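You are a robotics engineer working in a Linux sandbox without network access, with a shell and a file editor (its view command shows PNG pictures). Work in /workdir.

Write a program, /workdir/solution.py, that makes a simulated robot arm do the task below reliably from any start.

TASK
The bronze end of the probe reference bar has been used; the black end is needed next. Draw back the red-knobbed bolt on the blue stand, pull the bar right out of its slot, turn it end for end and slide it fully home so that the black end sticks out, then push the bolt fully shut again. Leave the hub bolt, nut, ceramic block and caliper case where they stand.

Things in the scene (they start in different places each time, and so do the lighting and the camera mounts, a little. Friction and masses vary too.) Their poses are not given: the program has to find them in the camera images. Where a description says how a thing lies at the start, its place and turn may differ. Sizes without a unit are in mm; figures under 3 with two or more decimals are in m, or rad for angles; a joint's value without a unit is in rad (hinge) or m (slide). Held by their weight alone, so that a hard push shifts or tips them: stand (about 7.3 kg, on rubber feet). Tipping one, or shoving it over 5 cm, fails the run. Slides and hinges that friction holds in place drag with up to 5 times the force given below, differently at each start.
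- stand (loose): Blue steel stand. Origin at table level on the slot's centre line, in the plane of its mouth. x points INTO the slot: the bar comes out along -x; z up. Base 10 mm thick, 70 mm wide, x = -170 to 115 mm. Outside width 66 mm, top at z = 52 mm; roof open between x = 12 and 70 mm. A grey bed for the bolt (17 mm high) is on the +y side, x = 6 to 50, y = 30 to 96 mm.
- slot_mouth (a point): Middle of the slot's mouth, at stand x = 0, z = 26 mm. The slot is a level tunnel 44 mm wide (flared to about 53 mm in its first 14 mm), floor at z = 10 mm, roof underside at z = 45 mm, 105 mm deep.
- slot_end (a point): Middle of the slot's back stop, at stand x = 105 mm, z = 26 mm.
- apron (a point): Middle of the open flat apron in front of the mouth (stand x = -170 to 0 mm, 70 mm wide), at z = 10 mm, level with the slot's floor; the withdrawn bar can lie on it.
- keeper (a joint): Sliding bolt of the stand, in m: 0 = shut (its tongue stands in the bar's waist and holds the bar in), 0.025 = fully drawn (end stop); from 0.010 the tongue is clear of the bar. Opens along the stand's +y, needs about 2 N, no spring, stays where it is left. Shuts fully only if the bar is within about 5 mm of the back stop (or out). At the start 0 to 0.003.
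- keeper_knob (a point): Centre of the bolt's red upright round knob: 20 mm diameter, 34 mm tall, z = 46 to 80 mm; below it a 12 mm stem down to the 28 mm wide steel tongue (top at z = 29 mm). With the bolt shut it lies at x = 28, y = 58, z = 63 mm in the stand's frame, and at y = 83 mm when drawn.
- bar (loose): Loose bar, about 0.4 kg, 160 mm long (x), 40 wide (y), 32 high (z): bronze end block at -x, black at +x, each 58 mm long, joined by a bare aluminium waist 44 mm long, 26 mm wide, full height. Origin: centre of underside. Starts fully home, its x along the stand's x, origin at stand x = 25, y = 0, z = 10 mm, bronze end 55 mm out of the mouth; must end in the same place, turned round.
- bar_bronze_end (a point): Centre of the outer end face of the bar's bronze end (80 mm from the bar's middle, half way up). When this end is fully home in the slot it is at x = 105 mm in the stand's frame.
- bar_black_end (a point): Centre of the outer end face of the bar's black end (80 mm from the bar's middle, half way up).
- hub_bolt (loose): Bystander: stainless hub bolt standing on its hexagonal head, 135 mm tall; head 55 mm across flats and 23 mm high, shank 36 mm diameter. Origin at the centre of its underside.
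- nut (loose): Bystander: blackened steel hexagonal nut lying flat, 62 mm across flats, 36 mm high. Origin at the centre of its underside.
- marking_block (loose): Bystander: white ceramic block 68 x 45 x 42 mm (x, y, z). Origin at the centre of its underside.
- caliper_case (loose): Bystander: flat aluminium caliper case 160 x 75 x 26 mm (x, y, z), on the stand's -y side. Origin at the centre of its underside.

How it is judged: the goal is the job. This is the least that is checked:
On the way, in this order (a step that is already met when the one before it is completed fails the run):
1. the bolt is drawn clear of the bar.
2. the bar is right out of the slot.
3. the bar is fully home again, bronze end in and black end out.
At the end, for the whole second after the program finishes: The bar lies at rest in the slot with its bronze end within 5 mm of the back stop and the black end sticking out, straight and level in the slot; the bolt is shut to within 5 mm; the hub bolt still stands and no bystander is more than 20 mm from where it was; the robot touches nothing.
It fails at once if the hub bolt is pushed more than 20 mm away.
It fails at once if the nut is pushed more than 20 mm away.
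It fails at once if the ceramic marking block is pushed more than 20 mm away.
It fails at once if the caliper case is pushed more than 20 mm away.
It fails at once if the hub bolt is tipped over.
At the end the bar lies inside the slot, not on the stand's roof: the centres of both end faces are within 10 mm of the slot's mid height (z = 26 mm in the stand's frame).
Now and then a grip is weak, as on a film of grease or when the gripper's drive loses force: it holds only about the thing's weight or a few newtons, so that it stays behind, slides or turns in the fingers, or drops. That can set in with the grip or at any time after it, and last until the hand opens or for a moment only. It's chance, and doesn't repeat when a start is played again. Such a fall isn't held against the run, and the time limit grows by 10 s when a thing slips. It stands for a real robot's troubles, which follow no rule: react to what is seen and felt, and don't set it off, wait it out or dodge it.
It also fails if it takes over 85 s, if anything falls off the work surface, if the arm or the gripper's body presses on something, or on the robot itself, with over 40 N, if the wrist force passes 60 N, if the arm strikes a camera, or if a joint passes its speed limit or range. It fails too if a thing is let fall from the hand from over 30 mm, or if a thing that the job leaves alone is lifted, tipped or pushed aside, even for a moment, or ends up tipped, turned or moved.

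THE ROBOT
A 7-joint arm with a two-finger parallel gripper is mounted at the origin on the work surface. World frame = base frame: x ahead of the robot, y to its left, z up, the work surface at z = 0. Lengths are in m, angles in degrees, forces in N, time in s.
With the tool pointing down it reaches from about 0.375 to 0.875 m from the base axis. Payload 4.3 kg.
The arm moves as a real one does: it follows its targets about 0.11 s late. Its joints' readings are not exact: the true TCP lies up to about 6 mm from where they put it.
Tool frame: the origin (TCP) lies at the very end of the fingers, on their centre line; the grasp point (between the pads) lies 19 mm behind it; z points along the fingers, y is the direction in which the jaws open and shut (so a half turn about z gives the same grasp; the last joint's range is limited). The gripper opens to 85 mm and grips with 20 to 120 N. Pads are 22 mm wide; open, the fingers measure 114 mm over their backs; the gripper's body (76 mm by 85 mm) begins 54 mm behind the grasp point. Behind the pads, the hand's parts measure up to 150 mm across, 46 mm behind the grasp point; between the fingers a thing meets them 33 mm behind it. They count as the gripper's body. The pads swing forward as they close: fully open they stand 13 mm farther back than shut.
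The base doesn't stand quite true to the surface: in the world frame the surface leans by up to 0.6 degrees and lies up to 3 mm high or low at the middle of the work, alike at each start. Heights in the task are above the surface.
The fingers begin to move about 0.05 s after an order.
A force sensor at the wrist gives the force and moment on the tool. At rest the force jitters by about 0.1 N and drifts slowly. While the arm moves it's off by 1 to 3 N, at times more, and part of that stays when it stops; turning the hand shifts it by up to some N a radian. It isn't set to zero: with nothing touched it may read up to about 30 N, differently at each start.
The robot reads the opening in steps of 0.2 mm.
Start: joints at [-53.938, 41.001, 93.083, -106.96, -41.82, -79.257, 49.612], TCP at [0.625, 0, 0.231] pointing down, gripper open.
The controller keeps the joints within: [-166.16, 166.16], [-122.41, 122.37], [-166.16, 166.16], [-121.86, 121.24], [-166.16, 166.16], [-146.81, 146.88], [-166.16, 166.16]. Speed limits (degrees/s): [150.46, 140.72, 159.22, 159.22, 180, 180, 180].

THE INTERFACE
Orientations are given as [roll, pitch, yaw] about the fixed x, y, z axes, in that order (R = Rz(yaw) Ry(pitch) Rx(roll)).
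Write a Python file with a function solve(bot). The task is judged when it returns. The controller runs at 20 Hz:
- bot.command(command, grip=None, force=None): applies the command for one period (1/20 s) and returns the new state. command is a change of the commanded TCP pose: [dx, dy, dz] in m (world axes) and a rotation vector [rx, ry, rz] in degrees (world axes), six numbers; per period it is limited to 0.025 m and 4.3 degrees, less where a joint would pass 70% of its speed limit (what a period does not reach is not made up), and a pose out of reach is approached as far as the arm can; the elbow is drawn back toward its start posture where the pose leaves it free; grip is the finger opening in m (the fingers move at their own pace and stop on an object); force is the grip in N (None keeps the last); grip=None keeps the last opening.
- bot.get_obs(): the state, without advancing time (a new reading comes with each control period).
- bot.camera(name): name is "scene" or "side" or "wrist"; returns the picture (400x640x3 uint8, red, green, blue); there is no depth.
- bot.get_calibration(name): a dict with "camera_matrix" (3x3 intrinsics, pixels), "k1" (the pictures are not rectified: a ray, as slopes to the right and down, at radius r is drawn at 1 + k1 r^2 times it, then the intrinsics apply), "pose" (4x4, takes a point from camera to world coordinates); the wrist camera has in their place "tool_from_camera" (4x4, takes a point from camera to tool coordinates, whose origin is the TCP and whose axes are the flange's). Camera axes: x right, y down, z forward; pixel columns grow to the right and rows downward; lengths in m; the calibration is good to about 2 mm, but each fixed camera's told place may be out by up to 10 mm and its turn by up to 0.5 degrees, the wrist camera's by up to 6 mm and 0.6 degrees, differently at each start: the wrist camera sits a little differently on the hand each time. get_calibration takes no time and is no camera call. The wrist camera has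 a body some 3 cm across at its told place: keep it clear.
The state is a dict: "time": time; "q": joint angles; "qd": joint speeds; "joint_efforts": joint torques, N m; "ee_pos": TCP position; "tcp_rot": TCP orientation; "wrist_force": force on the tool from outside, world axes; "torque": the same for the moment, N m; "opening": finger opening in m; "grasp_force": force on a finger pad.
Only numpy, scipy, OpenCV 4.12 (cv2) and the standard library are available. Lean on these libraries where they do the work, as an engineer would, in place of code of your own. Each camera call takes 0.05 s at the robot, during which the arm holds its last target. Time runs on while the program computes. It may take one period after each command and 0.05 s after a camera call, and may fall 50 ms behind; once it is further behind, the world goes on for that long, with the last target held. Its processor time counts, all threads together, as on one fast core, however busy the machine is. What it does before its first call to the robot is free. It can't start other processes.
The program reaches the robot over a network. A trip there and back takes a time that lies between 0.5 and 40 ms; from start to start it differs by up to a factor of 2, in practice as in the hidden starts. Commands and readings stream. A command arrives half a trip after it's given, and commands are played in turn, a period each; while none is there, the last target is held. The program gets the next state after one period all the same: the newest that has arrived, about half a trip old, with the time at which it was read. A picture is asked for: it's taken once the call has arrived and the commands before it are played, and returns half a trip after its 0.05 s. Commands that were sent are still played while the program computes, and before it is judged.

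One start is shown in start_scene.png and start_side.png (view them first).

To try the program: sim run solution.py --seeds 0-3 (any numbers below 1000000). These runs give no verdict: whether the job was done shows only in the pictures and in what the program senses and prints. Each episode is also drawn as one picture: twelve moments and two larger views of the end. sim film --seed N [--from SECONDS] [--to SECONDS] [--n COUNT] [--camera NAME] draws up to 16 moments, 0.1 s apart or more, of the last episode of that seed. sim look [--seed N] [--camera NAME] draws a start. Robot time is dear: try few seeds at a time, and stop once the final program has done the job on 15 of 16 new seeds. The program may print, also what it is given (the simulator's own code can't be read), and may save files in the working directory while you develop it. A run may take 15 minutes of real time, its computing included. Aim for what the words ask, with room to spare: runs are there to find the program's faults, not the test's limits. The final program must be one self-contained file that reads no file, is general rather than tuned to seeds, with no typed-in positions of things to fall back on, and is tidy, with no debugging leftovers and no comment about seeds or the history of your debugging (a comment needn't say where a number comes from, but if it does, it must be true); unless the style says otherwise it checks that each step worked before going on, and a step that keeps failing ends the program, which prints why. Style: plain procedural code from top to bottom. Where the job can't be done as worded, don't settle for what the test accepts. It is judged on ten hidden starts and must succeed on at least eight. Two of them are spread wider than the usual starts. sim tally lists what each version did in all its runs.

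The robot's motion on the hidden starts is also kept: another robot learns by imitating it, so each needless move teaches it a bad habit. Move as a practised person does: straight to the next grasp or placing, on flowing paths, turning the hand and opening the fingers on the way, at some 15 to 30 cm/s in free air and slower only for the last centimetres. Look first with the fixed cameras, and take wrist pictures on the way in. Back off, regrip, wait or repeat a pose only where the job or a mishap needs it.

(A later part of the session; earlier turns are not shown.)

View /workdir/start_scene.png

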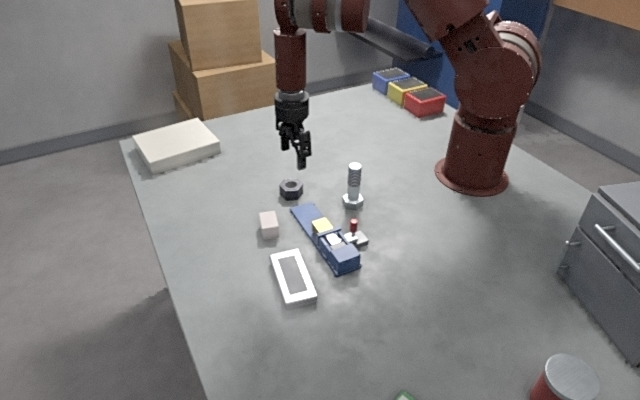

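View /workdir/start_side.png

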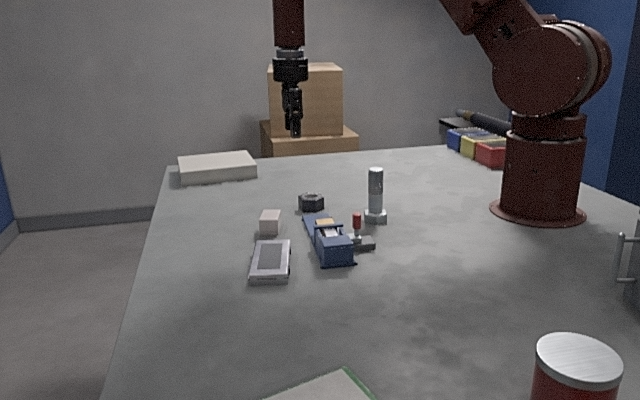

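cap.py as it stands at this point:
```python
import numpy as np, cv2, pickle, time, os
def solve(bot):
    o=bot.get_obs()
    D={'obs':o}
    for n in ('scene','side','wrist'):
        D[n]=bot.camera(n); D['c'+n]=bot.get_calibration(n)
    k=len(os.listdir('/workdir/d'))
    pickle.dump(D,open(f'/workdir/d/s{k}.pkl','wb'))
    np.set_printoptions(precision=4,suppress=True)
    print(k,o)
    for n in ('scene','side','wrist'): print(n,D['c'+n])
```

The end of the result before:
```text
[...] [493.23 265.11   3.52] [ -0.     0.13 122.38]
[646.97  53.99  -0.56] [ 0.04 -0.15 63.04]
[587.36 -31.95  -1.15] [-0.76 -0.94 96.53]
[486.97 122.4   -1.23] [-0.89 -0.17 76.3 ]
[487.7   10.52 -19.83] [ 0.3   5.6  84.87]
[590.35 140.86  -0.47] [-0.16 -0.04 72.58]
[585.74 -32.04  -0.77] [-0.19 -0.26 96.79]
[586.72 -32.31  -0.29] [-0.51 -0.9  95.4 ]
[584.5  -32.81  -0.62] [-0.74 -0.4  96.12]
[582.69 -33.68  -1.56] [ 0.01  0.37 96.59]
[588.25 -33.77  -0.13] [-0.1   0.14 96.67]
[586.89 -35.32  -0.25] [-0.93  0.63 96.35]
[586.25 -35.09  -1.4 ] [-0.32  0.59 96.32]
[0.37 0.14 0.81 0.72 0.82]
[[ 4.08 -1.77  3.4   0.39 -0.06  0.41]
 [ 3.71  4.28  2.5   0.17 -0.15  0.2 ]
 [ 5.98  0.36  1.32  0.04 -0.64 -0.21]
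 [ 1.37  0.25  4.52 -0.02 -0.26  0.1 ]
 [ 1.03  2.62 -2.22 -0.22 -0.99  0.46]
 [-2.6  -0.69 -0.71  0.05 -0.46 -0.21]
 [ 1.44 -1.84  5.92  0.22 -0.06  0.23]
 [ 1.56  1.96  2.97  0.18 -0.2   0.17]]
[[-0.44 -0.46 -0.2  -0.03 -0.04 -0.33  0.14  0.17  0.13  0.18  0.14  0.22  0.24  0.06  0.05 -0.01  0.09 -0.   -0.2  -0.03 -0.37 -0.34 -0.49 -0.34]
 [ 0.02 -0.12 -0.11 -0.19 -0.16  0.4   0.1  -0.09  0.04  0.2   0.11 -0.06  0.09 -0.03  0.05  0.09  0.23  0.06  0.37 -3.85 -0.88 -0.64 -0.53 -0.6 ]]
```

```bash
cd /workdir; cat > solution.py <<'E'
"""Turn the probe reference bar end for end in its stand.

Draw the bolt, pull the bar out by its bronze end, lift it over the low bystanders, turn it about
its middle, lay it on the apron, slide the hand to the black end, push it home, shut the bolt.

A "place" is [x, y, z, yaw] in the stand's frame. Units are metres, radians, newtons and seconds.
"""
import itertools
from types import SimpleNamespace

import cv2
import numpy as np
from scipy.optimize import least_squares
from scipy.spatial.transform import Rotation

MM = 0.001
DEG = np.pi / 180

# Shapes, as boxes [x0, x1, y0, y1, z0, z1].
STAND = MM * np.array([
    [-170, 115, -35, 35, 2, 10], [70, 115, -30, 30, 10, 52], [0, 12, -33, 33, 45, 52],
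    [0, 70, -30, -22, 10, 46], [0, 70, 22, 30, 31, 46], [44, 70, 22, 30, 10, 46],
    [0, 12, 24, 30, 10, 46]])
BOLT = MM * np.array([[6, 50, 30, 96, 0, 17], [14, 42, 14, 96, 17, 29]])
BAR = MM * np.array([[-80, -22, -20, 20, 0, 32], [-22, 22, -13, 13, 0, 32], [22, 80, -20, 20, 0, 32]])
BLUE, GREY, BRONZE = 1, 0, -1
BAR_TINTS = [BRONZE, GREY, GREY]
BAR_WIDTH, KNOB_WIDTH = 40 * MM, 20 * MM
HUB_RADIUS = 18.5 * MM

# The job.
FLOOR = 10 * MM
HOME_X, TURN_X = 25 * MM, -92 * MM          # the bar's middle when home and when being turned
TURN_Z = 52 * MM                            # the bar's underside then clears the block and the nut
HUB_ROOM = 125 * MM                         # from the middle of the turning bar to the hub bolt
BRONZE_GRIP = MM * np.array([-44, 0, 7])    # TCP in the bar's frame
BLACK_GRIP = MM * np.array([47, 0, 7])
KNOB_X, KNOB_SHUT, KNOB_DRAWN = 28 * MM, 58 * MM, 79 * MM
PASS_Z = 59 * MM                            # fingertips over the roof, level with the knob
HIGH_Z = 160 * MM                           # fingertips over the hub bolt
KNOB_OPEN, BAR_OPEN = 48 * MM, 60 * MM
TRIES = 4

# The arm.
PERIOD, LAG = 0.05, 0.12
TRIM_GAIN = 0.2                             # share of the tracking error taken up per period
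GIVE_GAIN, GIVE_FROM = 0.04 * MM, 3.0       # yielding per newton and period, and where it begins


# ---------------------------------------------------------------- geometry

def wrap(angle):
    return (angle + np.pi) % (2 * np.pi) - np.pi


def pose(position, rotvec=(0, 0, 0)):
    T = np.eye(4)
    T[:3, :3] = cv2.Rodrigues(np.array(rotvec, float))[0]
    T[:3, 3] = position
    return T


def level_pose(place):
    return pose(place[:3], (0, 0, place[3]))


def place_of(T):
    return np.r_[T[:3, 3], np.arctan2(T[1, 0], T[0, 0])]


def transform(T, points):
    return np.asarray(points) @ T[:3, :3].T + T[:3, 3]


def shifted(place, offset):
    """The place moved by an offset given in its own axes."""
    return np.r_[transform(level_pose(place), offset), place[3]]


def tool_pose(obs):
    return pose(obs["ee_pos"], Rotation.from_euler("xyz", obs["tcp_rot"], degrees=True).as_rotvec())


def grid(*axes):
    return np.stack(np.meshgrid(*axes, indexing="ij"), -1).reshape(-1, len(axes))


def edge_points(boxes, spacing):
    """Points along all the edges of some boxes, and the direction of the edge at each."""
    points, directions = [], []
    for box, axis in itertools.product(boxes.reshape(-1, 3, 2), range(3)):
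        spans = list(box)
        count = max(1, int(np.ptp(box[axis]) / spacing))
        spans[axis] = np.linspace(*box[axis], 2 * count + 1)[1::2]
        points.append(grid(*spans))
        directions.append(np.tile(np.eye(3)[axis], (4 * count, 1)))
    return np.vstack(points), np.vstack(directions)


STAND_EDGES = edge_points(STAND, 7 * MM)
BAR_EDGES = edge_points(BAR, 4 * MM)


# ---------------------------------------------------------------- pictures

def make_view(image, calibration, camera_pose):
    return SimpleNamespace(image=image.astype(np.float32), K=calibration["camera_matrix"],
                           k1=calibration["k1"], T=camera_pose)


def reframed(view, T):
    """The same view, with its camera's pose given in the frame T."""
    return SimpleNamespace(image=view.image, K=view.K, k1=view.k1, T=np.linalg.inv(T) @ view.T)


def project(view, points):
    local = (np.asarray(points) - view.T[:3, 3]) @ view.T[:3, :3]
    slopes = local[..., :2] / np.maximum(local[..., 2:], MM)
    r2 = np.minimum((slopes ** 2).sum(-1, keepdims=True), 3)
    return slopes * (1 + view.k1 * r2) * np.diag(view.K)[:2] + view.K[:2, 2]


def rays(view, pixels):
    slopes = cv2.undistortPoints(pixels.reshape(-1, 1, 2), view.K, np.array([view.k1, 0, 0, 0]))[:, 0]
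    return np.c_[slopes, np.ones(len(slopes))] @ view.T[:3, :3].T


def edge_normals(view, points, directions):
    along = project(view, points + directions * MM) - project(view, points)
    return along[:, ::-1] * [1, -1] / (np.linalg.norm(along, axis=1, keepdims=True) + 1e-9)


def sample(image, pixels):
    maps = pixels.astype(np.float32).reshape(-1, pixels.shape[-2], 2)
    values = cv2.remap(image, maps, None, cv2.INTER_LINEAR)
    return values.reshape(pixels.shape[:-1] + image.shape[2:])


def colours_at(view, points):
    return sample(view.image, project(view, points))


def blueness(rgb):
    """Positive on the stand, negative on bronze, near zero on anything grey or black."""
    return (rgb[..., 2] - rgb[..., 0]) / (rgb[..., 2] + rgb[..., 0] + 30)


def is_bronze(rgb):
    return (blueness(rgb) < -0.16) & (rgb[..., 1] - rgb[..., 2] > 0.3 * (rgb[..., 0] - rgb[..., 2]))


def is_red(rgb):
    return rgb[..., 0] > 1.5 * np.maximum(rgb[..., 1], rgb[..., 2]) + 10


def cast(solids, origin, directions):
    """Tint and ray parameter of the first box that each ray meets; solids are (pose, boxes, tints)."""
    depths, tints = [np.full((len(directions), 1), 1e3)], [GREY]
    for T, boxes, box_tints in solids:
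        start = (origin - T[:3, 3]) @ T[:3, :3]
        along = (directions @ T[:3, :3] + 1e-12)[:, None]
        low, high = (boxes[:, 0::2] - start) / along, (boxes[:, 1::2] - start) / along
        enter, leave = np.minimum(low, high).max(2), np.maximum(low, high).min(2)
        depths.append(np.where(enter < leave, enter, np.inf))
        tints += box_tints
    depths = np.hstack(depths)
    return np.array(tints)[depths.argmin(1)], depths.min(1)


def stand_solids():
    return [(np.eye(4), STAND, [BLUE] * len(STAND)), (np.eye(4), BOLT, [GREY] * len(BOLT))]


def outline(view, edges, solids):
    """The edge points at which the tint should change, with image normals toward the bluer side."""
    points, directions = edges
    eye, pixels = view.T[:3, 3], project(view, points)
    seen = (pixels > 4).all(1) & (pixels < np.array(view.image.shape[1::-1]) - 5).all(1)
    seen &= cast(solids, eye, points - eye)[1] > 0.998
    points, pixels, normals = points[seen], pixels[seen], edge_normals(view, points, directions)[seen]
    if not seen.any():
        return points, normals
    across = pixels + np.array([-3, -0.3, 0.3, 3])[:, None, None] * normals
    a, b, c, d = cast(solids, eye, rays(view, across))[0].reshape(4, -1)
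    clean = (a == b) & (b != c) & (c == d)
    return points[clean], (normals * np.sign(c - b)[:, None])[clean]


def find_edges(view, pixels, normals, reach):
    """Where the blueness steps up along each normal, and whether a step was found there."""
    offsets = np.arange(-reach - 2, reach + 2.1, 0.5)
    rgb = sample(view.image, pixels[:, None] + offsets[:, None] * normals[:, None])
    tint = blueness(rgb)
    steps = tint[:, 8:] - tint[:, :-8]
    best = (steps * (1 - 0.4 * abs(offsets[4:-4]) / reach)).argmax(1)
    rows = np.arange(len(best))
    window = (rgb[..., 2] - rgb[..., 0])[rows[:, None], best[:, None] + np.arange(9)]
    rise = window[:, -1:] - window[:, :1]
    below = np.clip((window[:, -1:] - window) / np.maximum(rise, 1), 0, 1)
    found = (steps[rows, best] > 0.08) & (rise[:, 0] > 12)
    return pixels + (offsets[best] + 0.5 * below.sum(1) - 0.25)[:, None] * normals, found


def fit_outline(view, T, edges, solids, spread, search):
    """Refine the pose T of a body so that its outline lies on the picture's edges.

    spread is how far each of the six coordinates may be off, search how many pixels the whole
    outline may be. Returns the pose and the share and number of outline points that agree.
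    """
    view = reframed(view, T)
    points, normals = outline(view, edges, solids)
    if len(points) < 12:
        return T, 0.0, 0
    pixels = project(view, points)
    shifts = grid(*[np.arange(-search, search + 1, 2.0)] * 2)
    tint, moved = blueness(view.image), pixels + shifts[:, None]
    contrast = sample(tint, moved + 2 * normals) - sample(tint, moved - 2 * normals)
    pixels = pixels + shifts[np.clip(contrast, 0, 0.2).sum(1).argmax()]

    def change(x):
        return pose(x[:3] * spread[:3], x[3:] * spread[3:])

    def misfit(x):
        gaps = ((project(view, transform(change(x), points)) - targets) * normals).sum(1)
        return np.r_[gaps[found], x]

    x = np.zeros(6)
    for reach in (6, 3):
        targets, found = find_edges(view, pixels, normals, reach)
        fit = least_squares(misfit, x, loss=robust_but_last_six(reach / 4), max_nfev=8, ftol=1e-3)
        x = fit.x
        pixels = project(view, transform(change(x), points))
    agreeing = int((abs(fit.fun[:-6]) < 1).sum())
    return T @ change(x), agreeing / len(points), agreeing


def robust_but_last_six(scale):
    """A Cauchy loss for least_squares that leaves the six prior terms quadratic."""
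    def loss(z):
        t = 1 + z / scale ** 2
        rho = np.array([scale ** 2 * np.log(t), 1 / t, np.zeros_like(t)])
        rho[0, -6:], rho[1, -6:] = z[-6:], 1
        return rho
    return loss


def fit_stand(view, T, bar, spread, search):
    solids = stand_solids() + [(level_pose(bar), BAR, BAR_TINTS)]
    return fit_outline(view, T, STAND_EDGES, solids, np.array(spread), search)


def guess_stands(view):
    """Rough poses of the stand: around each bronze patch, turned so as to lie on the blue."""
    image = cv2.blur(view.image, (3, 3))
    near_blue = cv2.dilate((blueness(image) > 0.12).astype(np.uint8), np.ones((15, 15))) > 0
    _, _, stats, centres = cv2.connectedComponentsWithStats((is_bronze(image) & near_blue).astype(np.uint8))
    probes = MM * np.vstack([grid([-130, -100, -70], [-22, 0, 22], [10]), grid([108, 133], [-20, 0, 20], [52])])
    yaws = np.arange(0, 360, 3) * DEG
    for centre in centres[1:][stats[1:, cv2.CC_STAT_AREA] > 15]:
        ray, eye = rays(view, centre)[0], view.T[:3, 3]
        middle = eye + ray * (32 * MM - eye[2]) / ray[2]
        if not 0.25 < np.hypot(*middle[:2]) < 1.0:
            continue
        places = [np.r_[middle[:2], 0, yaw] for yaw in yaws]
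        points = np.array([transform(level_pose(place), probes) for place in places])
        scores = np.clip(blueness(colours_at(view, points)), 0, 0.2).mean(1)
        ahead = np.cos(yaws - yaws[scores.argmax()]) > 0
        for half in (ahead, ~ahead):
            yield level_pose(shifted(places[(scores * half).argmax()], [28 * MM, 0, 0]))


def find_stand(views):
    """The stand's pose as each fixed camera sees it."""
    spread, bar = [0.02, 0.02, 1e-4, 1e-3, 1e-3, 0.1], [HOME_X, 0, FLOOR, 0]
    fits = [fit_stand(view, T, bar, spread, 4) for view in views for T in guess_stands(view)]
    best, share, _ = max(fits, key=lambda fit: fit[2], default=(None, 0, 0))
    if share < 0.4:
        raise RuntimeError("the stand is not to be seen")
    poses = []
    for view in views:
        T = fit_stand(view, best, bar, spread, 14)[0]
        T, share, _ = fit_stand(view, T, bar, spread, 0)
        poses.append(T if share > 0.35 else best)
    return poses


def find_hub_bolt(views):
    """The spot near the apron at which all views show both sides of an upright shank."""
    spots = MM * grid(np.arange(-330, 60, 3), np.arange(-210, 211, 3), [0])
    spots = spots[(abs(spots[:, 1]) > 60 * MM) | (spots[:, 0] < -190 * MM)]
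    axes = spots[:, None] + MM * grid([0], [0], np.linspace(40, 128, 8))
    score = 0
    for view in views:
        grey = cv2.GaussianBlur(np.log(view.image.mean(2) + 10), (0, 0), 0.7)
        slope = abs(cv2.Sobel(grey, cv2.CV_32F, 1, 0))
        side = np.cross(spots - view.T[:3, 3], [0, 0, 1])
        side *= HUB_RADIUS / np.linalg.norm(side, axis=1, keepdims=True)
        for sign in (-1, 1):
            strength = sample(slope, project(view, axes + sign * side[:, None]))
            score = score + np.log(np.minimum(strength, 0.5) + 0.05).mean(1)
    return spots[score.argmax(), :2]


def calibrate_mount(view, opening):
    """The wrist camera's true pose on the hand, from the outlines of the wide open pads."""
    half, tip = opening / 2 / MM, -13
    sides = [(grid([10.7], half + np.linspace(2, 6, 5), [tip]), 1),
             (grid(np.linspace(-7, 7, 8), [half + 0.1], [tip]), 0),
             (grid([-10.7], [half + 0.7], tip - np.linspace(4, 18, 7)), 2),
             (grid([10.7], [half + 8.1], tip - np.linspace(2, 9, 4)), 2)]
    points = MM * np.vstack([side * [1, sign, 1] for sign in (-1, 1) for side, _ in sides])
    directions = np.eye(3)[[axis for side, axis in sides * 2 for _ in side]]
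    normals = edge_normals(view, points, directions)
    image = cv2.GaussianBlur(np.sqrt(view.image), (0, 0), 0.8)
    spread = np.array([3.5 * MM] * 3 + [0.25 * DEG] * 3)

    def contrast(pixels, across):
        return np.linalg.norm(sample(image, pixels + across) - sample(image, pixels - across), axis=-1)

    def camera(x):
        return SimpleNamespace(K=view.K, k1=view.k1, T=pose(x[:3]) @ view.T @ pose((0, 0, 0), x[3:]))

    def misfit(x):
        gaps = ((project(camera(x), points) - targets) * normals).sum(1)
        return np.r_[gaps[strength.max(1) > 0.4], x / spread]

    steps = MM * np.arange(-8, 8.1, 0.8)
    shifts = grid(steps, steps, steps[::2])
    scores = np.minimum(contrast(project(view, points - shifts[:, None]), 1.5 * normals), 3).mean(1)
    x = np.r_[shifts[scores.argmax()], 0, 0, 0]
    for reach in (3, 2):
        line = project(camera(x), points)[:, None] + np.linspace(-reach, reach, 25)[:, None] * normals[:, None]
        strength = contrast(line, 0.7 * normals[:, None])
        targets = line[np.arange(len(line)), strength.argmax(1)]
        x = least_squares(misfit, x, loss=robust_but_last_six(0.7), x_scale=spread).x
    return camera(x).T


def fit_bar(view, guess, search):
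    """The bar's place near a guess, or None if the picture doesn't bear it out."""
    T = level_pose(guess)
    solids = [(np.linalg.inv(T), boxes, tints) for _, boxes, tints in stand_solids()]
    solids.append((np.eye(4), BAR, BAR_TINTS))
    spread = np.array([0.01, 0.01, 0.0005, 0.003, 0.003, 0.1])
    T, share, count = fit_outline(view, T, BAR_EDGES, solids, spread, search)
    return place_of(T) if share > 0.3 and count > 15 else None


def search_bar(views):
    """The rough place of the bar anywhere on the apron or in the slot."""
    places = np.vstack([grid(MM * np.arange(-150, -49, 5), MM * np.arange(-35, 36, 5), [FLOOR], DEG * np.arange(0, 360, 5)),
                        grid(MM * np.arange(-80, 26, 3), [0], [FLOOR], [0, np.pi])])
    probes = MM * np.vstack([grid([-75, -51, -27], [-15, 15], [32]), grid([27, 51, 75], [-15, 15], [32])])
    cos, sin = np.cos(places[:, 3:]), np.sin(places[:, 3:])
    points = places[:, None, :3] + np.stack([cos * probes[:, 0] - sin * probes[:, 1],
                                             sin * probes[:, 0] + cos * probes[:, 1], 0 * cos + probes[:, 2]], -1)
    score = 0
    for view in views:
        rgb = colours_at(view, points)
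        black = (rgb.max(-1) < 0.6 * np.median(view.image)) & (abs(blueness(rgb)) < 0.1)
        score = score + is_bronze(rgb[:, :6]).sum(1) + 0.5 * black[:, 6:].sum(1)
    best = places[score.argmax()]
    alike = (score >= score.max() - 0.5) & (np.cos(places[:, 3] - best[3]) > 0.9)
    return np.r_[places[alike, :3].mean(0), best[3] + wrap(places[alike, 3] - best[3]).mean()]


def find_knob(view):
    """The knob's y, or None if it is hidden."""
    ys = MM * np.arange(50, 92, 0.5)
    ring = grid(np.arange(0, 360, 20) * DEG, [48, 63, 80])
    surface = MM * np.c_[9.5 * np.cos(ring[:, 0]), 9.5 * np.sin(ring[:, 0]), ring[:, 1]]
    scores = is_red(colours_at(view, surface + grid([KNOB_X], ys, [0])[:, None])).mean(1)
    return ys[scores >= scores.max() - 0.04].mean() if scores.max() > 0.5 else None


# ---------------------------------------------------------------- motion

def hand_rotation(state):
    """state is [x, y, z, tilt about x, tilt about y, yaw] in the world."""
    return Rotation.from_rotvec([*state[3:5], 0]) * Rotation.from_euler("xz", [np.pi, state[5]])


def in_world(cell, place):
    return np.r_[transform(level_pose(cell.stand), place[:3]), 0, 0, cell.stand[3] + place[3]]


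def hand_place(cell):
    """Where the hand is measured to be."""
    place = place_of(np.linalg.inv(level_pose(cell.stand)) @ tool_pose(cell.obs))
    place[3] = cell.place[3] + wrap(place[3] - cell.place[3])
    return place


def felt(cell):
    """Force on the hand since the last tare, in the stand's axes."""
    return (cell.obs["wrist_force"] - cell.force_zero) @ level_pose(cell.stand)[:3, :3]


def tare(cell):
    cell.force_zero = np.mean([obs["wrist_force"] for obs in cell.recent[-3:]], 0)
    cell.torque_zero = np.mean([obs["torque"] for obs in cell.recent[-3:]], 0)


def tick(cell, place, soft=(0, 0, 0)):
    """Steer the hand to a place for one period, yielding to force along the soft axes.

    Joint friction makes the arm stray from its path; an integrating trim takes that up.
    """
    force = felt(cell)
    excess = force - np.clip(force, -GIVE_FROM, GIVE_FROM)
    cell.give = np.where(soft, cell.give + np.clip(GIVE_GAIN * excess, -MM, MM), 0.8 * cell.give)
    cell.blend = 0.75 * cell.blend
    cell.place = np.array(place)
    target = in_world(cell, cell.place + np.r_[cell.give, 0]) + cell.blend

    times, targets = np.array(cell.times[-12:]), np.array(cell.targets[-12:])
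    due = np.array([np.interp(cell.obs["time"] - LAG, times, column) for column in targets.T])
    turn = hand_rotation(due) * Rotation.from_euler("xyz", cell.obs["tcp_rot"], degrees=True).inv()
    cell.trim += TRIM_GAIN * np.r_[due[:3] - cell.obs["ee_pos"], turn.as_rotvec()]

    change = target + cell.trim - cell.sent
    change /= max(1, np.linalg.norm(change[:3]) / 0.024, np.linalg.norm(change[3:]) / (4.25 * DEG))
    rotvec = (hand_rotation(cell.sent + change) * hand_rotation(cell.sent).inv()).as_rotvec(degrees=True)
    cell.sent += change
    cell.obs = cell.bot.command([*change[:3], *rotvec], grip=cell.grip, force=cell.squeeze)
    cell.recent.append(cell.obs)
    cell.times.append(cell.obs["time"])
    cell.targets.append(target)


def ease(u, ramp):
    """Progress along a leg: speed rises smoothly over the share ramp, holds, and falls again."""
    u = np.clip(u, 0, 1)
    rise, fall = min(u, ramp), min(1 - u, ramp)
    gained, left = [(t - ramp / np.pi * np.sin(np.pi * t / ramp)) / 2 for t in (rise, fall)]
    return (gained + (u - rise) - (ramp - fall) + (ramp / 2 - left)) / (1 - ramp)


def plan(start, legs):
    """Places, one per period, along legs (goal, top speed, seconds of overlap with the leg before)."""
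    pieces, end, origin = [], 0.0, np.array(start, float)
    for goal, speed, overlap in legs:
        change = np.array(goal) - origin
        cruise = max(np.linalg.norm(change[:3]) / speed, abs(change[3]) / (78 * DEG))
        ramp = np.clip(cruise, 0.15, 0.35)
        duration = max(cruise, ramp) + ramp
        begin = max(end - overlap, pieces[-1][0] if pieces else 0)
        pieces.append((begin, duration, ramp / duration, change))
        end, origin = max(end, begin + duration), origin + change
    return [start + sum(change * ease((t - begin) / duration, ramp) for begin, duration, ramp, change in pieces)
            for t in np.arange(PERIOD, end + PERIOD, PERIOD)]


def follow(cell, path, soft=(0, 0, 0), limit=25, trouble=None):
    """Run along a path; stop and return False at a force over the limit or when trouble() is true."""
    for place in path:
        tick(cell, place, soft)
        if np.linalg.norm(felt(cell)) > limit or (trouble and trouble()):
            return False
    return True


def stay_here(cell):
    """Make the place where the hand is its target, which takes the load off whatever it met."""
    cell.place, cell.give = hand_place(cell), np.zeros(3)


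def travel(cell, path):
    if not follow(cell, path):
        stay_here(cell)
        follow(cell, [cell.place] * 5, soft=(1, 1, 1), limit=np.inf)
        raise RuntimeError("the hand met something on its way")


def close_hand(cell, width, squeeze):
    """Close on a thing of the given width, letting it centre the hand; True if it is held."""
    tare(cell)
    cell.grip, cell.squeeze = 0.0, squeeze
    for count in range(16):
        tick(cell, cell.place, soft=(0, 1, 1))
        if count > 2 and cell.obs["grasp_force"] > 0.5 * squeeze:
            break
    return holds(cell, width)


def holds(cell, width):
    return abs(cell.obs["opening"] - width) < 4 * MM and cell.obs["grasp_force"] > 0.25 * cell.squeeze


def open_hand(cell, width):
    cell.grip = width
    for _ in range(14):
        tick(cell, cell.place, soft=(1, 1, 1))
        if cell.obs["opening"] > width - 8 * MM:
            break


# ---------------------------------------------------------------- looking

def look(cell, update=True):
    """A wrist picture in the stand's frame; with update, it first corrects the stand's pose."""
    before = cell.obs
    image = cell.bot.camera("wrist")
    cell.obs = cell.bot.get_obs()
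    view = make_view(image, cell.wrist, tool_pose(before) @ cell.mount)
    if update:
        spread = [cell.doubt, cell.doubt, 2 * MM, 0.2 * DEG, 0.2 * DEG, 0.5 * DEG]
        T, share, count = fit_stand(view, level_pose(cell.stand), cell.bar, spread, 2 * round(1200 * cell.doubt))
        if count > 25 and share > 0.3:
            target = in_world(cell, cell.place)
            cell.stand = np.r_[T[:3, 3], cell.stand[3] + wrap(place_of(T)[3] - cell.stand[3])]
            cell.blend += target - in_world(cell, cell.place)
            cell.doubt = 3 * MM
    return reframed(view, level_pose(cell.stand))


def locate_bar(cell, expected):
    """Update the bar's place: near the expected one if it is there, else by a search in all cameras."""
    view = look(cell, update=False)
    bar = fit_bar(view, expected, 12)
    if bar is None:
        views = [view] + [make_view(cell.bot.camera(name), *camera) for name, camera in cell.fixed.items()]
        guess = search_bar(views)
        bar = next((fit for fit in (fit_bar(each, guess, 8) for each in views) if fit is not None), None)
    if bar is None:
        raise RuntimeError("the bar is not lying on the apron or in the slot")
    halfway = cell.turn / 2
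    cell.bar = np.r_[bar[:2], FLOOR, halfway + wrap(bar[3] - halfway)]


# ---------------------------------------------------------------- the job

def survey(bot):
    """Find the stand and the hub bolt, and choose where and which way round to turn the bar."""
    obs = bot.get_obs()
    calibrations = {name: bot.get_calibration(name) for name in ("scene", "side", "wrist")}
    wrist = calibrations.pop("wrist")
    views = [make_view(bot.camera(name), each, each["pose"]) for name, each in calibrations.items()]
    poses = find_stand(views)
    views = [reframed(view, T) for view, T in zip(views, poses)]
    hub = find_hub_bolt(views)
    mount = calibrate_mount(make_view(bot.camera("wrist"), wrist, wrist["tool_from_camera"]), obs["opening"])
    stand = place_of(np.mean(poses, 0))

    pivot = np.array([TURN_X, 0.0])
    distance = np.linalg.norm(pivot - hub)
    pivot += (pivot - hub) / distance * np.clip(HUB_ROOM - distance, 0, 20 * MM)
    pivot[0] = min(pivot[0], TURN_X)

    # The half turn is centred in the last joint's range; the hand passes opposite the hub bolt.
    hand = place_of(tool_pose(obs))
    apron = shifted(stand, [TURN_X, 0, 0])
    neutral = hand[3] + 0.7 * obs["q"][6] * DEG + np.arctan2(apron[1], apron[0]) - np.arctan2(hand[1], hand[0])
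    middle = neutral + wrap(2 * (stand[3] + np.pi / 2 - neutral)) / 2
    turn = np.pi * np.sign(hub[1] if abs(hub[1]) > 50 * MM else middle - hand[3])

    obs = bot.get_obs()
    start = np.r_[hand[:3], 0, 0, hand[3]]
    return SimpleNamespace(
        bot=bot, obs=obs, recent=[obs], wrist=wrist, mount=mount,
        fixed={name: (each, view.T) for (name, each), view in zip(calibrations.items(), views)},
        stand=stand, doubt=12 * MM, bar=np.array([HOME_X, 0, FLOOR, 0]), knob=KNOB_SHUT + 1.5 * MM,
        pivot=pivot, turn=turn, heading=middle - turn / 2 - stand[3],
        place=np.r_[transform(np.linalg.inv(level_pose(stand)), hand[:3]), hand[3] - stand[3]],
        sent=start.copy(), times=[obs["time"]], targets=[start], trim=np.zeros(6), blend=np.zeros(6),
        give=np.zeros(3), grip=KNOB_OPEN, squeeze=40, force_zero=obs["wrist_force"], torque_zero=obs["torque"])


def approach_knob(cell):
    """From the start, over everything and down around the knob, with a wrist picture on the way."""
    goal = np.array([KNOB_X, cell.knob, PASS_Z, cell.heading])
    path = plan(cell.place, [(np.r_[goal[:2], HIGH_Z, goal[3]], 0.28, 0), (goal, 0.2, 0.45)])
    split = next(i for i, place in enumerate(path) if place[2] < HIGH_Z - 5 * MM)
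    travel(cell, path[:split])
    look(cell)
    if cell.doubt > 5 * MM:
        raise RuntimeError("the wrist camera does not find the stand")
    travel(cell, path[split:])


def slide_bolt(cell, goal):
    """With the fingers around the knob, slide it to y = goal and let go."""
    for _ in range(TRIES):
        if close_hand(cell, KNOB_WIDTH, 40):
            end = np.r_[KNOB_X, goal, cell.place[2:]]
            follow(cell, plan(cell.place, [(end, 0.07, 0)]) + [end] * 3, soft=(1, 0, 1), limit=20,
                   trouble=lambda: not holds(cell, KNOB_WIDTH))
        stay_here(cell)
        open_hand(cell, KNOB_OPEN)
        cell.knob = find_knob(look(cell))
        if cell.knob is None:
            raise RuntimeError("the bolt's knob is not between the fingers")
        if abs(cell.knob - goal) < (3.5 * MM if goal < KNOB_DRAWN else 7 * MM):
            return
        travel(cell, plan(cell.place, [(np.r_[KNOB_X, cell.knob, cell.place[2:]], 0.1, 0)]))
    raise RuntimeError("the bolt does not slide")


def hand_on_bar(cell, bar, grip):
    return shifted(bar, grip) + [0, 0, 0, cell.heading]


def take_bar(cell, grip):
    """Bring the open fingers to a grip on the bar and close them; True if it is held."""
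    goal, here = hand_on_bar(cell, cell.bar, grip), cell.place
    above = np.r_[goal[:2], PASS_Z, goal[3]]
    aside = transform(np.linalg.inv(level_pose(cell.bar)), here[:3])[1]
    cell.grip = BAR_OPEN
    if here[0] > 0:                                                     # around the knob
        legs = [(np.r_[goal[0], here[1:]], 0.2, 0), (above, 0.2, 0.3), (goal, 0.12, 0.2)]
    elif abs(aside) < 6 * MM and abs(goal[3] - here[3]) < 6 * DEG:      # astride the bar
        legs = [(goal, 0.2, 0)]
    else:
        legs = [(np.r_[here[:2], max(here[2], PASS_Z), here[3]], 0.2, 0), (above, 0.2, 0.1), (goal, 0.12, 0.1)]
    travel(cell, plan(here, legs))
    return close_hand(cell, BAR_WIDTH, 100)


def carry(cell, grip, legs, **options):
    """Move the held bar along legs of its own places, keeping cell.bar up to date."""
    for bar in plan(cell.bar, legs):
        cell.bar = bar
        if not follow(cell, [hand_on_bar(cell, bar, grip)], **options):
            return False
    return True


def bar_droops(cell):
    """True if the lifted bar's weight no longer levers at the hand."""
    if cell.bar[2] < FLOOR + 30 * MM:
        return False
    yaw = cell.stand[3] + cell.bar[3]
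    torques = np.array([obs["torque"] for obs in cell.recent[-4:]]) - cell.torque_zero
    return (torques @ [-np.sin(yaw), np.cos(yaw), 0]).mean() < 0.05


def pull_out(cell):
    """Pull the held bar clear of the slot; True if it came along."""
    out = np.array([TURN_X, 0, FLOOR + MM, 0])
    if not carry(cell, BRONZE_GRIP, [(out, 0.14, 0)], soft=(0, 1, 1), limit=30,
                 trouble=lambda: not holds(cell, BAR_WIDTH)):
        return False
    in_hand = shifted(hand_place(cell) - [0, 0, 0, cell.heading], -BRONZE_GRIP)
    seen = fit_bar(look(cell, update=False), in_hand, 12)
    return seen is not None and abs(seen[0] - in_hand[0]) < 5 * MM


def turn_round(cell):
    """Lift the held bar, finish its half turn and lay it before the mouth; set it down if it slips."""
    lifted = np.r_[cell.pivot, TURN_Z, cell.bar[3]]
    turned = np.r_[cell.pivot, TURN_Z, cell.turn]
    laid = np.r_[TURN_X, 0, FLOOR + 6 * MM, cell.turn]
    early = 0.3 if abs(cell.bar[3]) < 10 * DEG else 0
    carry(cell, BRONZE_GRIP, [(lifted, 0.15, 0), (turned, 1, early), (laid, 0.15, 0.4)],
          trouble=lambda: not holds(cell, BAR_WIDTH) or bar_droops(cell))
    if cell.obs["opening"] > BAR_WIDTH - 4 * MM:
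        cell.squeeze = 30
        carry(cell, BRONZE_GRIP, [(np.r_[cell.bar[:2], FLOOR - MM, cell.bar[3]], 0.08, 0)], soft=(0, 0, 1))
    cell.bar[2] = FLOOR


def push_home(cell):
    """Line the held bar up with the slot and push it to the back stop."""
    lined_up = np.array([cell.bar[0], 0, FLOOR + 0.5 * MM, cell.turn])
    askew = abs(cell.bar[1]) + 80 * MM * abs(cell.bar[3] - cell.turn) > 4 * MM
    near, stop = np.r_[max(cell.bar[0], HOME_X - 8 * MM), lined_up[1:]], np.r_[HOME_X + 3 * MM, lined_up[1:]]
    legs = [(lined_up, 0.06, 0), (near, 0.1, 0.1 if askew else 1), (stop, 0.025, 0.3), (stop, 1, 0.15)]
    carry(cell, BLACK_GRIP, legs, soft=(0, 1, 1), limit=35,
          trouble=lambda: not holds(cell, BAR_WIDTH) or felt(cell)[0] < -14)
    cell.bar[0] = min(cell.bar[0], HOME_X)


def let_go(cell):
    """Open the hand and see where the bar lies."""
    stay_here(cell)
    open_hand(cell, BAR_OPEN)
    locate_bar(cell, cell.bar)


def is_turned(cell):
    return abs(cell.bar[3] - cell.turn) < 12 * DEG


def return_to_knob(cell):
    here = cell.place
    goal = np.array([KNOB_X, cell.knob, PASS_Z, cell.heading + cell.turn])
    travel(cell, plan(here, [(np.r_[here[:2], goal[2:]], 0.2, 0), (np.r_[here[0], goal[1:]], 0.2, 0.15),
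                             (goal, 0.15, 0.25)]))


def do_job(bot):
    cell = survey(bot)
    approach_knob(cell)
    slide_bolt(cell, KNOB_DRAWN)

    for _ in range(TRIES):
        if take_bar(cell, BRONZE_GRIP) and (cell.bar[0] < TURN_X + 4 * MM or abs(cell.bar[3]) > 15 * DEG
                                            or pull_out(cell)):
            turn_round(cell)
        let_go(cell)
        if is_turned(cell):
            break
        print("the bar is not turned yet: taking it again")
    else:
        raise RuntimeError("the bar could not be pulled out and turned")

    for _ in range(TRIES):
        if take_bar(cell, BLACK_GRIP):
            push_home(cell)
        let_go(cell)
        if cell.bar[0] > HOME_X - 2.5 * MM:
            break
        print("the bar is not home yet: taking it again")
    else:
        raise RuntimeError("the bar does not go home")

    return_to_knob(cell)
    slide_bolt(cell, KNOB_SHUT - MM)
    travel(cell, plan(cell.place, [(cell.place + [0, 0, 50 * MM, 0], 0.2, 0)]))


def solve(bot):
    try:
        do_job(bot)
        print("done: the bar is home with its black end out and the bolt is shut")
    except RuntimeError as reason:
        print("stopped:", reason)
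E
cat > t5.py <<'E'
from solution import *
import pickle,time,glob
np.set_printoptions(precision=1,suppress=True,linewidth=200)
sh=lambda p:None if p is None else np.r_[p[:3]*1e3,p[3]/DEG]
ims=[]
print([round(ease(u,.3),3) for u in np.linspace(0,1,11)])
for k in range(len(glob.glob('d/*'))):
    D=pickle.load(open(f'd/s{k}.pkl','rb'));t0=time.process_time()
    V=[make_view(D[n],D['c'+n],D['c'+n]['pose']) for n in('scene','side')]
    P=find_stand(V);t1=time.process_time();V=[reframed(v,T) for v,T in zip(V,P)]
    hub=find_hub_bolt(V);t2=time.process_time()
    X=calibrate_mount(make_view(D['wrist'],D['cwrist'],D['cwrist']['tool_from_camera']),D['obs']['opening']);t3=time.process_time()
    W=make_view(D['wrist'],D['cwrist'],tool_pose(D['obs'])@X)
    T,s,c=fit_stand(W,level_pose(place_of(np.mean(P,0))),[HOME_X,0,FLOOR,0],[.012,.012,.002,.2*DEG,.2*DEG,.5*DEG],28);t4=time.process_time()
    W=reframed(W,T);b=fit_bar(W,np.array([.02,.002,.01,.02]),12);t5=time.process_time();g=search_bar([W]+V);t6=time.process_time()
    print(k,sh(place_of(P[0])),sh(place_of(P[1])),sh(place_of(T)),round(s,2),c,'hub',hub*1e3,'bar',sh(b),sh(g),[find_knob(v) and round(find_knob(v)*1e3,1) for v in [W]+V],np.diff([t0,t1,t2,t3,t4,t5,t6])*1e3)
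    row=[]
    for v in V:
        im=v.image[:,:,::-1].astype(np.uint8).copy();a=project(v,[[*hub,0],[*hub,.135]]);cv2.line(im,tuple(np.int32(a[0])),tuple(np.int32(a[1])),(0,255,0))
        row.append(im[120:320,200:440])
    ims.append(np.hstack(row))
cv2.imwrite('a.png',np.vstack([np.hstack(ims[i:i+4]) for i in range(0,len(ims),4)]))
E
OMP_NUM_THREADS=1 python3 t5.py
```

View /workdir/a.png

```text
[np.float64(0.0), np.float64(0.012), np.float64(0.084), np.float64(0.214), np.float64(0.357), np.float64(0.5), np.float64(0.643), np.float64(0.786), np.float64(0.916), np.float64(0.988), np.float64(1.0)]
0 [626.5  29.8  -0.   56.4] [640.2  48.1  -0.   57.4] [635.3  41.6  -0.8  57.8] 0.89 132 hub [-255.    0.] bar [22.9  5.8  9.8  2.7] [22.  0. 10.  0.] [None, None, None] [132.3  60.6  55.9  14.4   9.7 116.3]
1 [506.1 260.2  -0.  121.2] [499.2 259.8  -0.  120.1] [492.  264.9   0.3 122. ] 0.62 70 hub [-123. -120.] bar [24.8  0.6 10.   1. ] [17.5  0.  10.   0. ] [None, None, None] [144.3  54.4  46.6  12.7   8.4 121.1]
2 [646.6  64.7  -0.   61.9] [657.6  62.1  -0.   62.1] [646.1  53.6   0.5  62.9] 0.82 116 hub [-126. -126.] bar [23.   5.1  9.8  3.5] [-83.3   9.2  10.  170.8] [None, None, None] [138.6  57.7  40.9  12.8   8.3 111.5]
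3 [590.9 -38.2  -0.   95.7] [582.2 -55.4   0.   95. ] [586.2 -33.4  -1.   96.5] 0.9 120 hub [-135.  123.] bar [20.8  7.2  9.9  1. ] [-88.4  -5.3  10.  182.8] [np.float64(65.9), np.float64(63.4), None] [131.7  49.9  40.6  14.1   8.6 115.9]
4 [ 551.6  -72.     0.  -118.7] [ 551.2  -72.8    0.  -118.9] [ 559.7  -58.5   -0.7 -117.6] 0.33 45 hub [ 39. 123.] bar None [-68.6 -10.   10.  193.6] [None, None, None] [115.6  54.5  43.2  14.4  11.6 112.6]
5 [489.7 105.7   0.   75.5] [492.1 123.1  -0.   75.2] [486.3 121.6  -1.   76. ] 0.7 94 hub [-267.    0.] bar [24.5  2.6  9.9  1.2] [-55.  35.  10. 120.] [None, None, None] [140.   55.3  47.1  13.9   8.7 114.9]
6 [504.3  -1.1  -0.   81.8] [491.6   4.9  -0.   80.9] [494.    3.9  -0.7  82.2] 0.57 76 hub [-135.  123.] bar [23.5  2.4  9.9  0.4] [-80.   -2.5  10.  181.2] [None, None, None] [144.   58.3  45.2  14.3  10.3 118.2]
7 [583.4 140.4  -0.   70.8] [598.3 137.5  -0.   71. ] [589.4 139.9   0.2  72.2] 0.88 119 hub [-120.  129.] bar [25.6  2.6  9.8  0.4] [19.  0. 10.  0.] [np.float64(59.5), None, None] [137.7  50.9  52.2  13.3   8.5 111.8]
```

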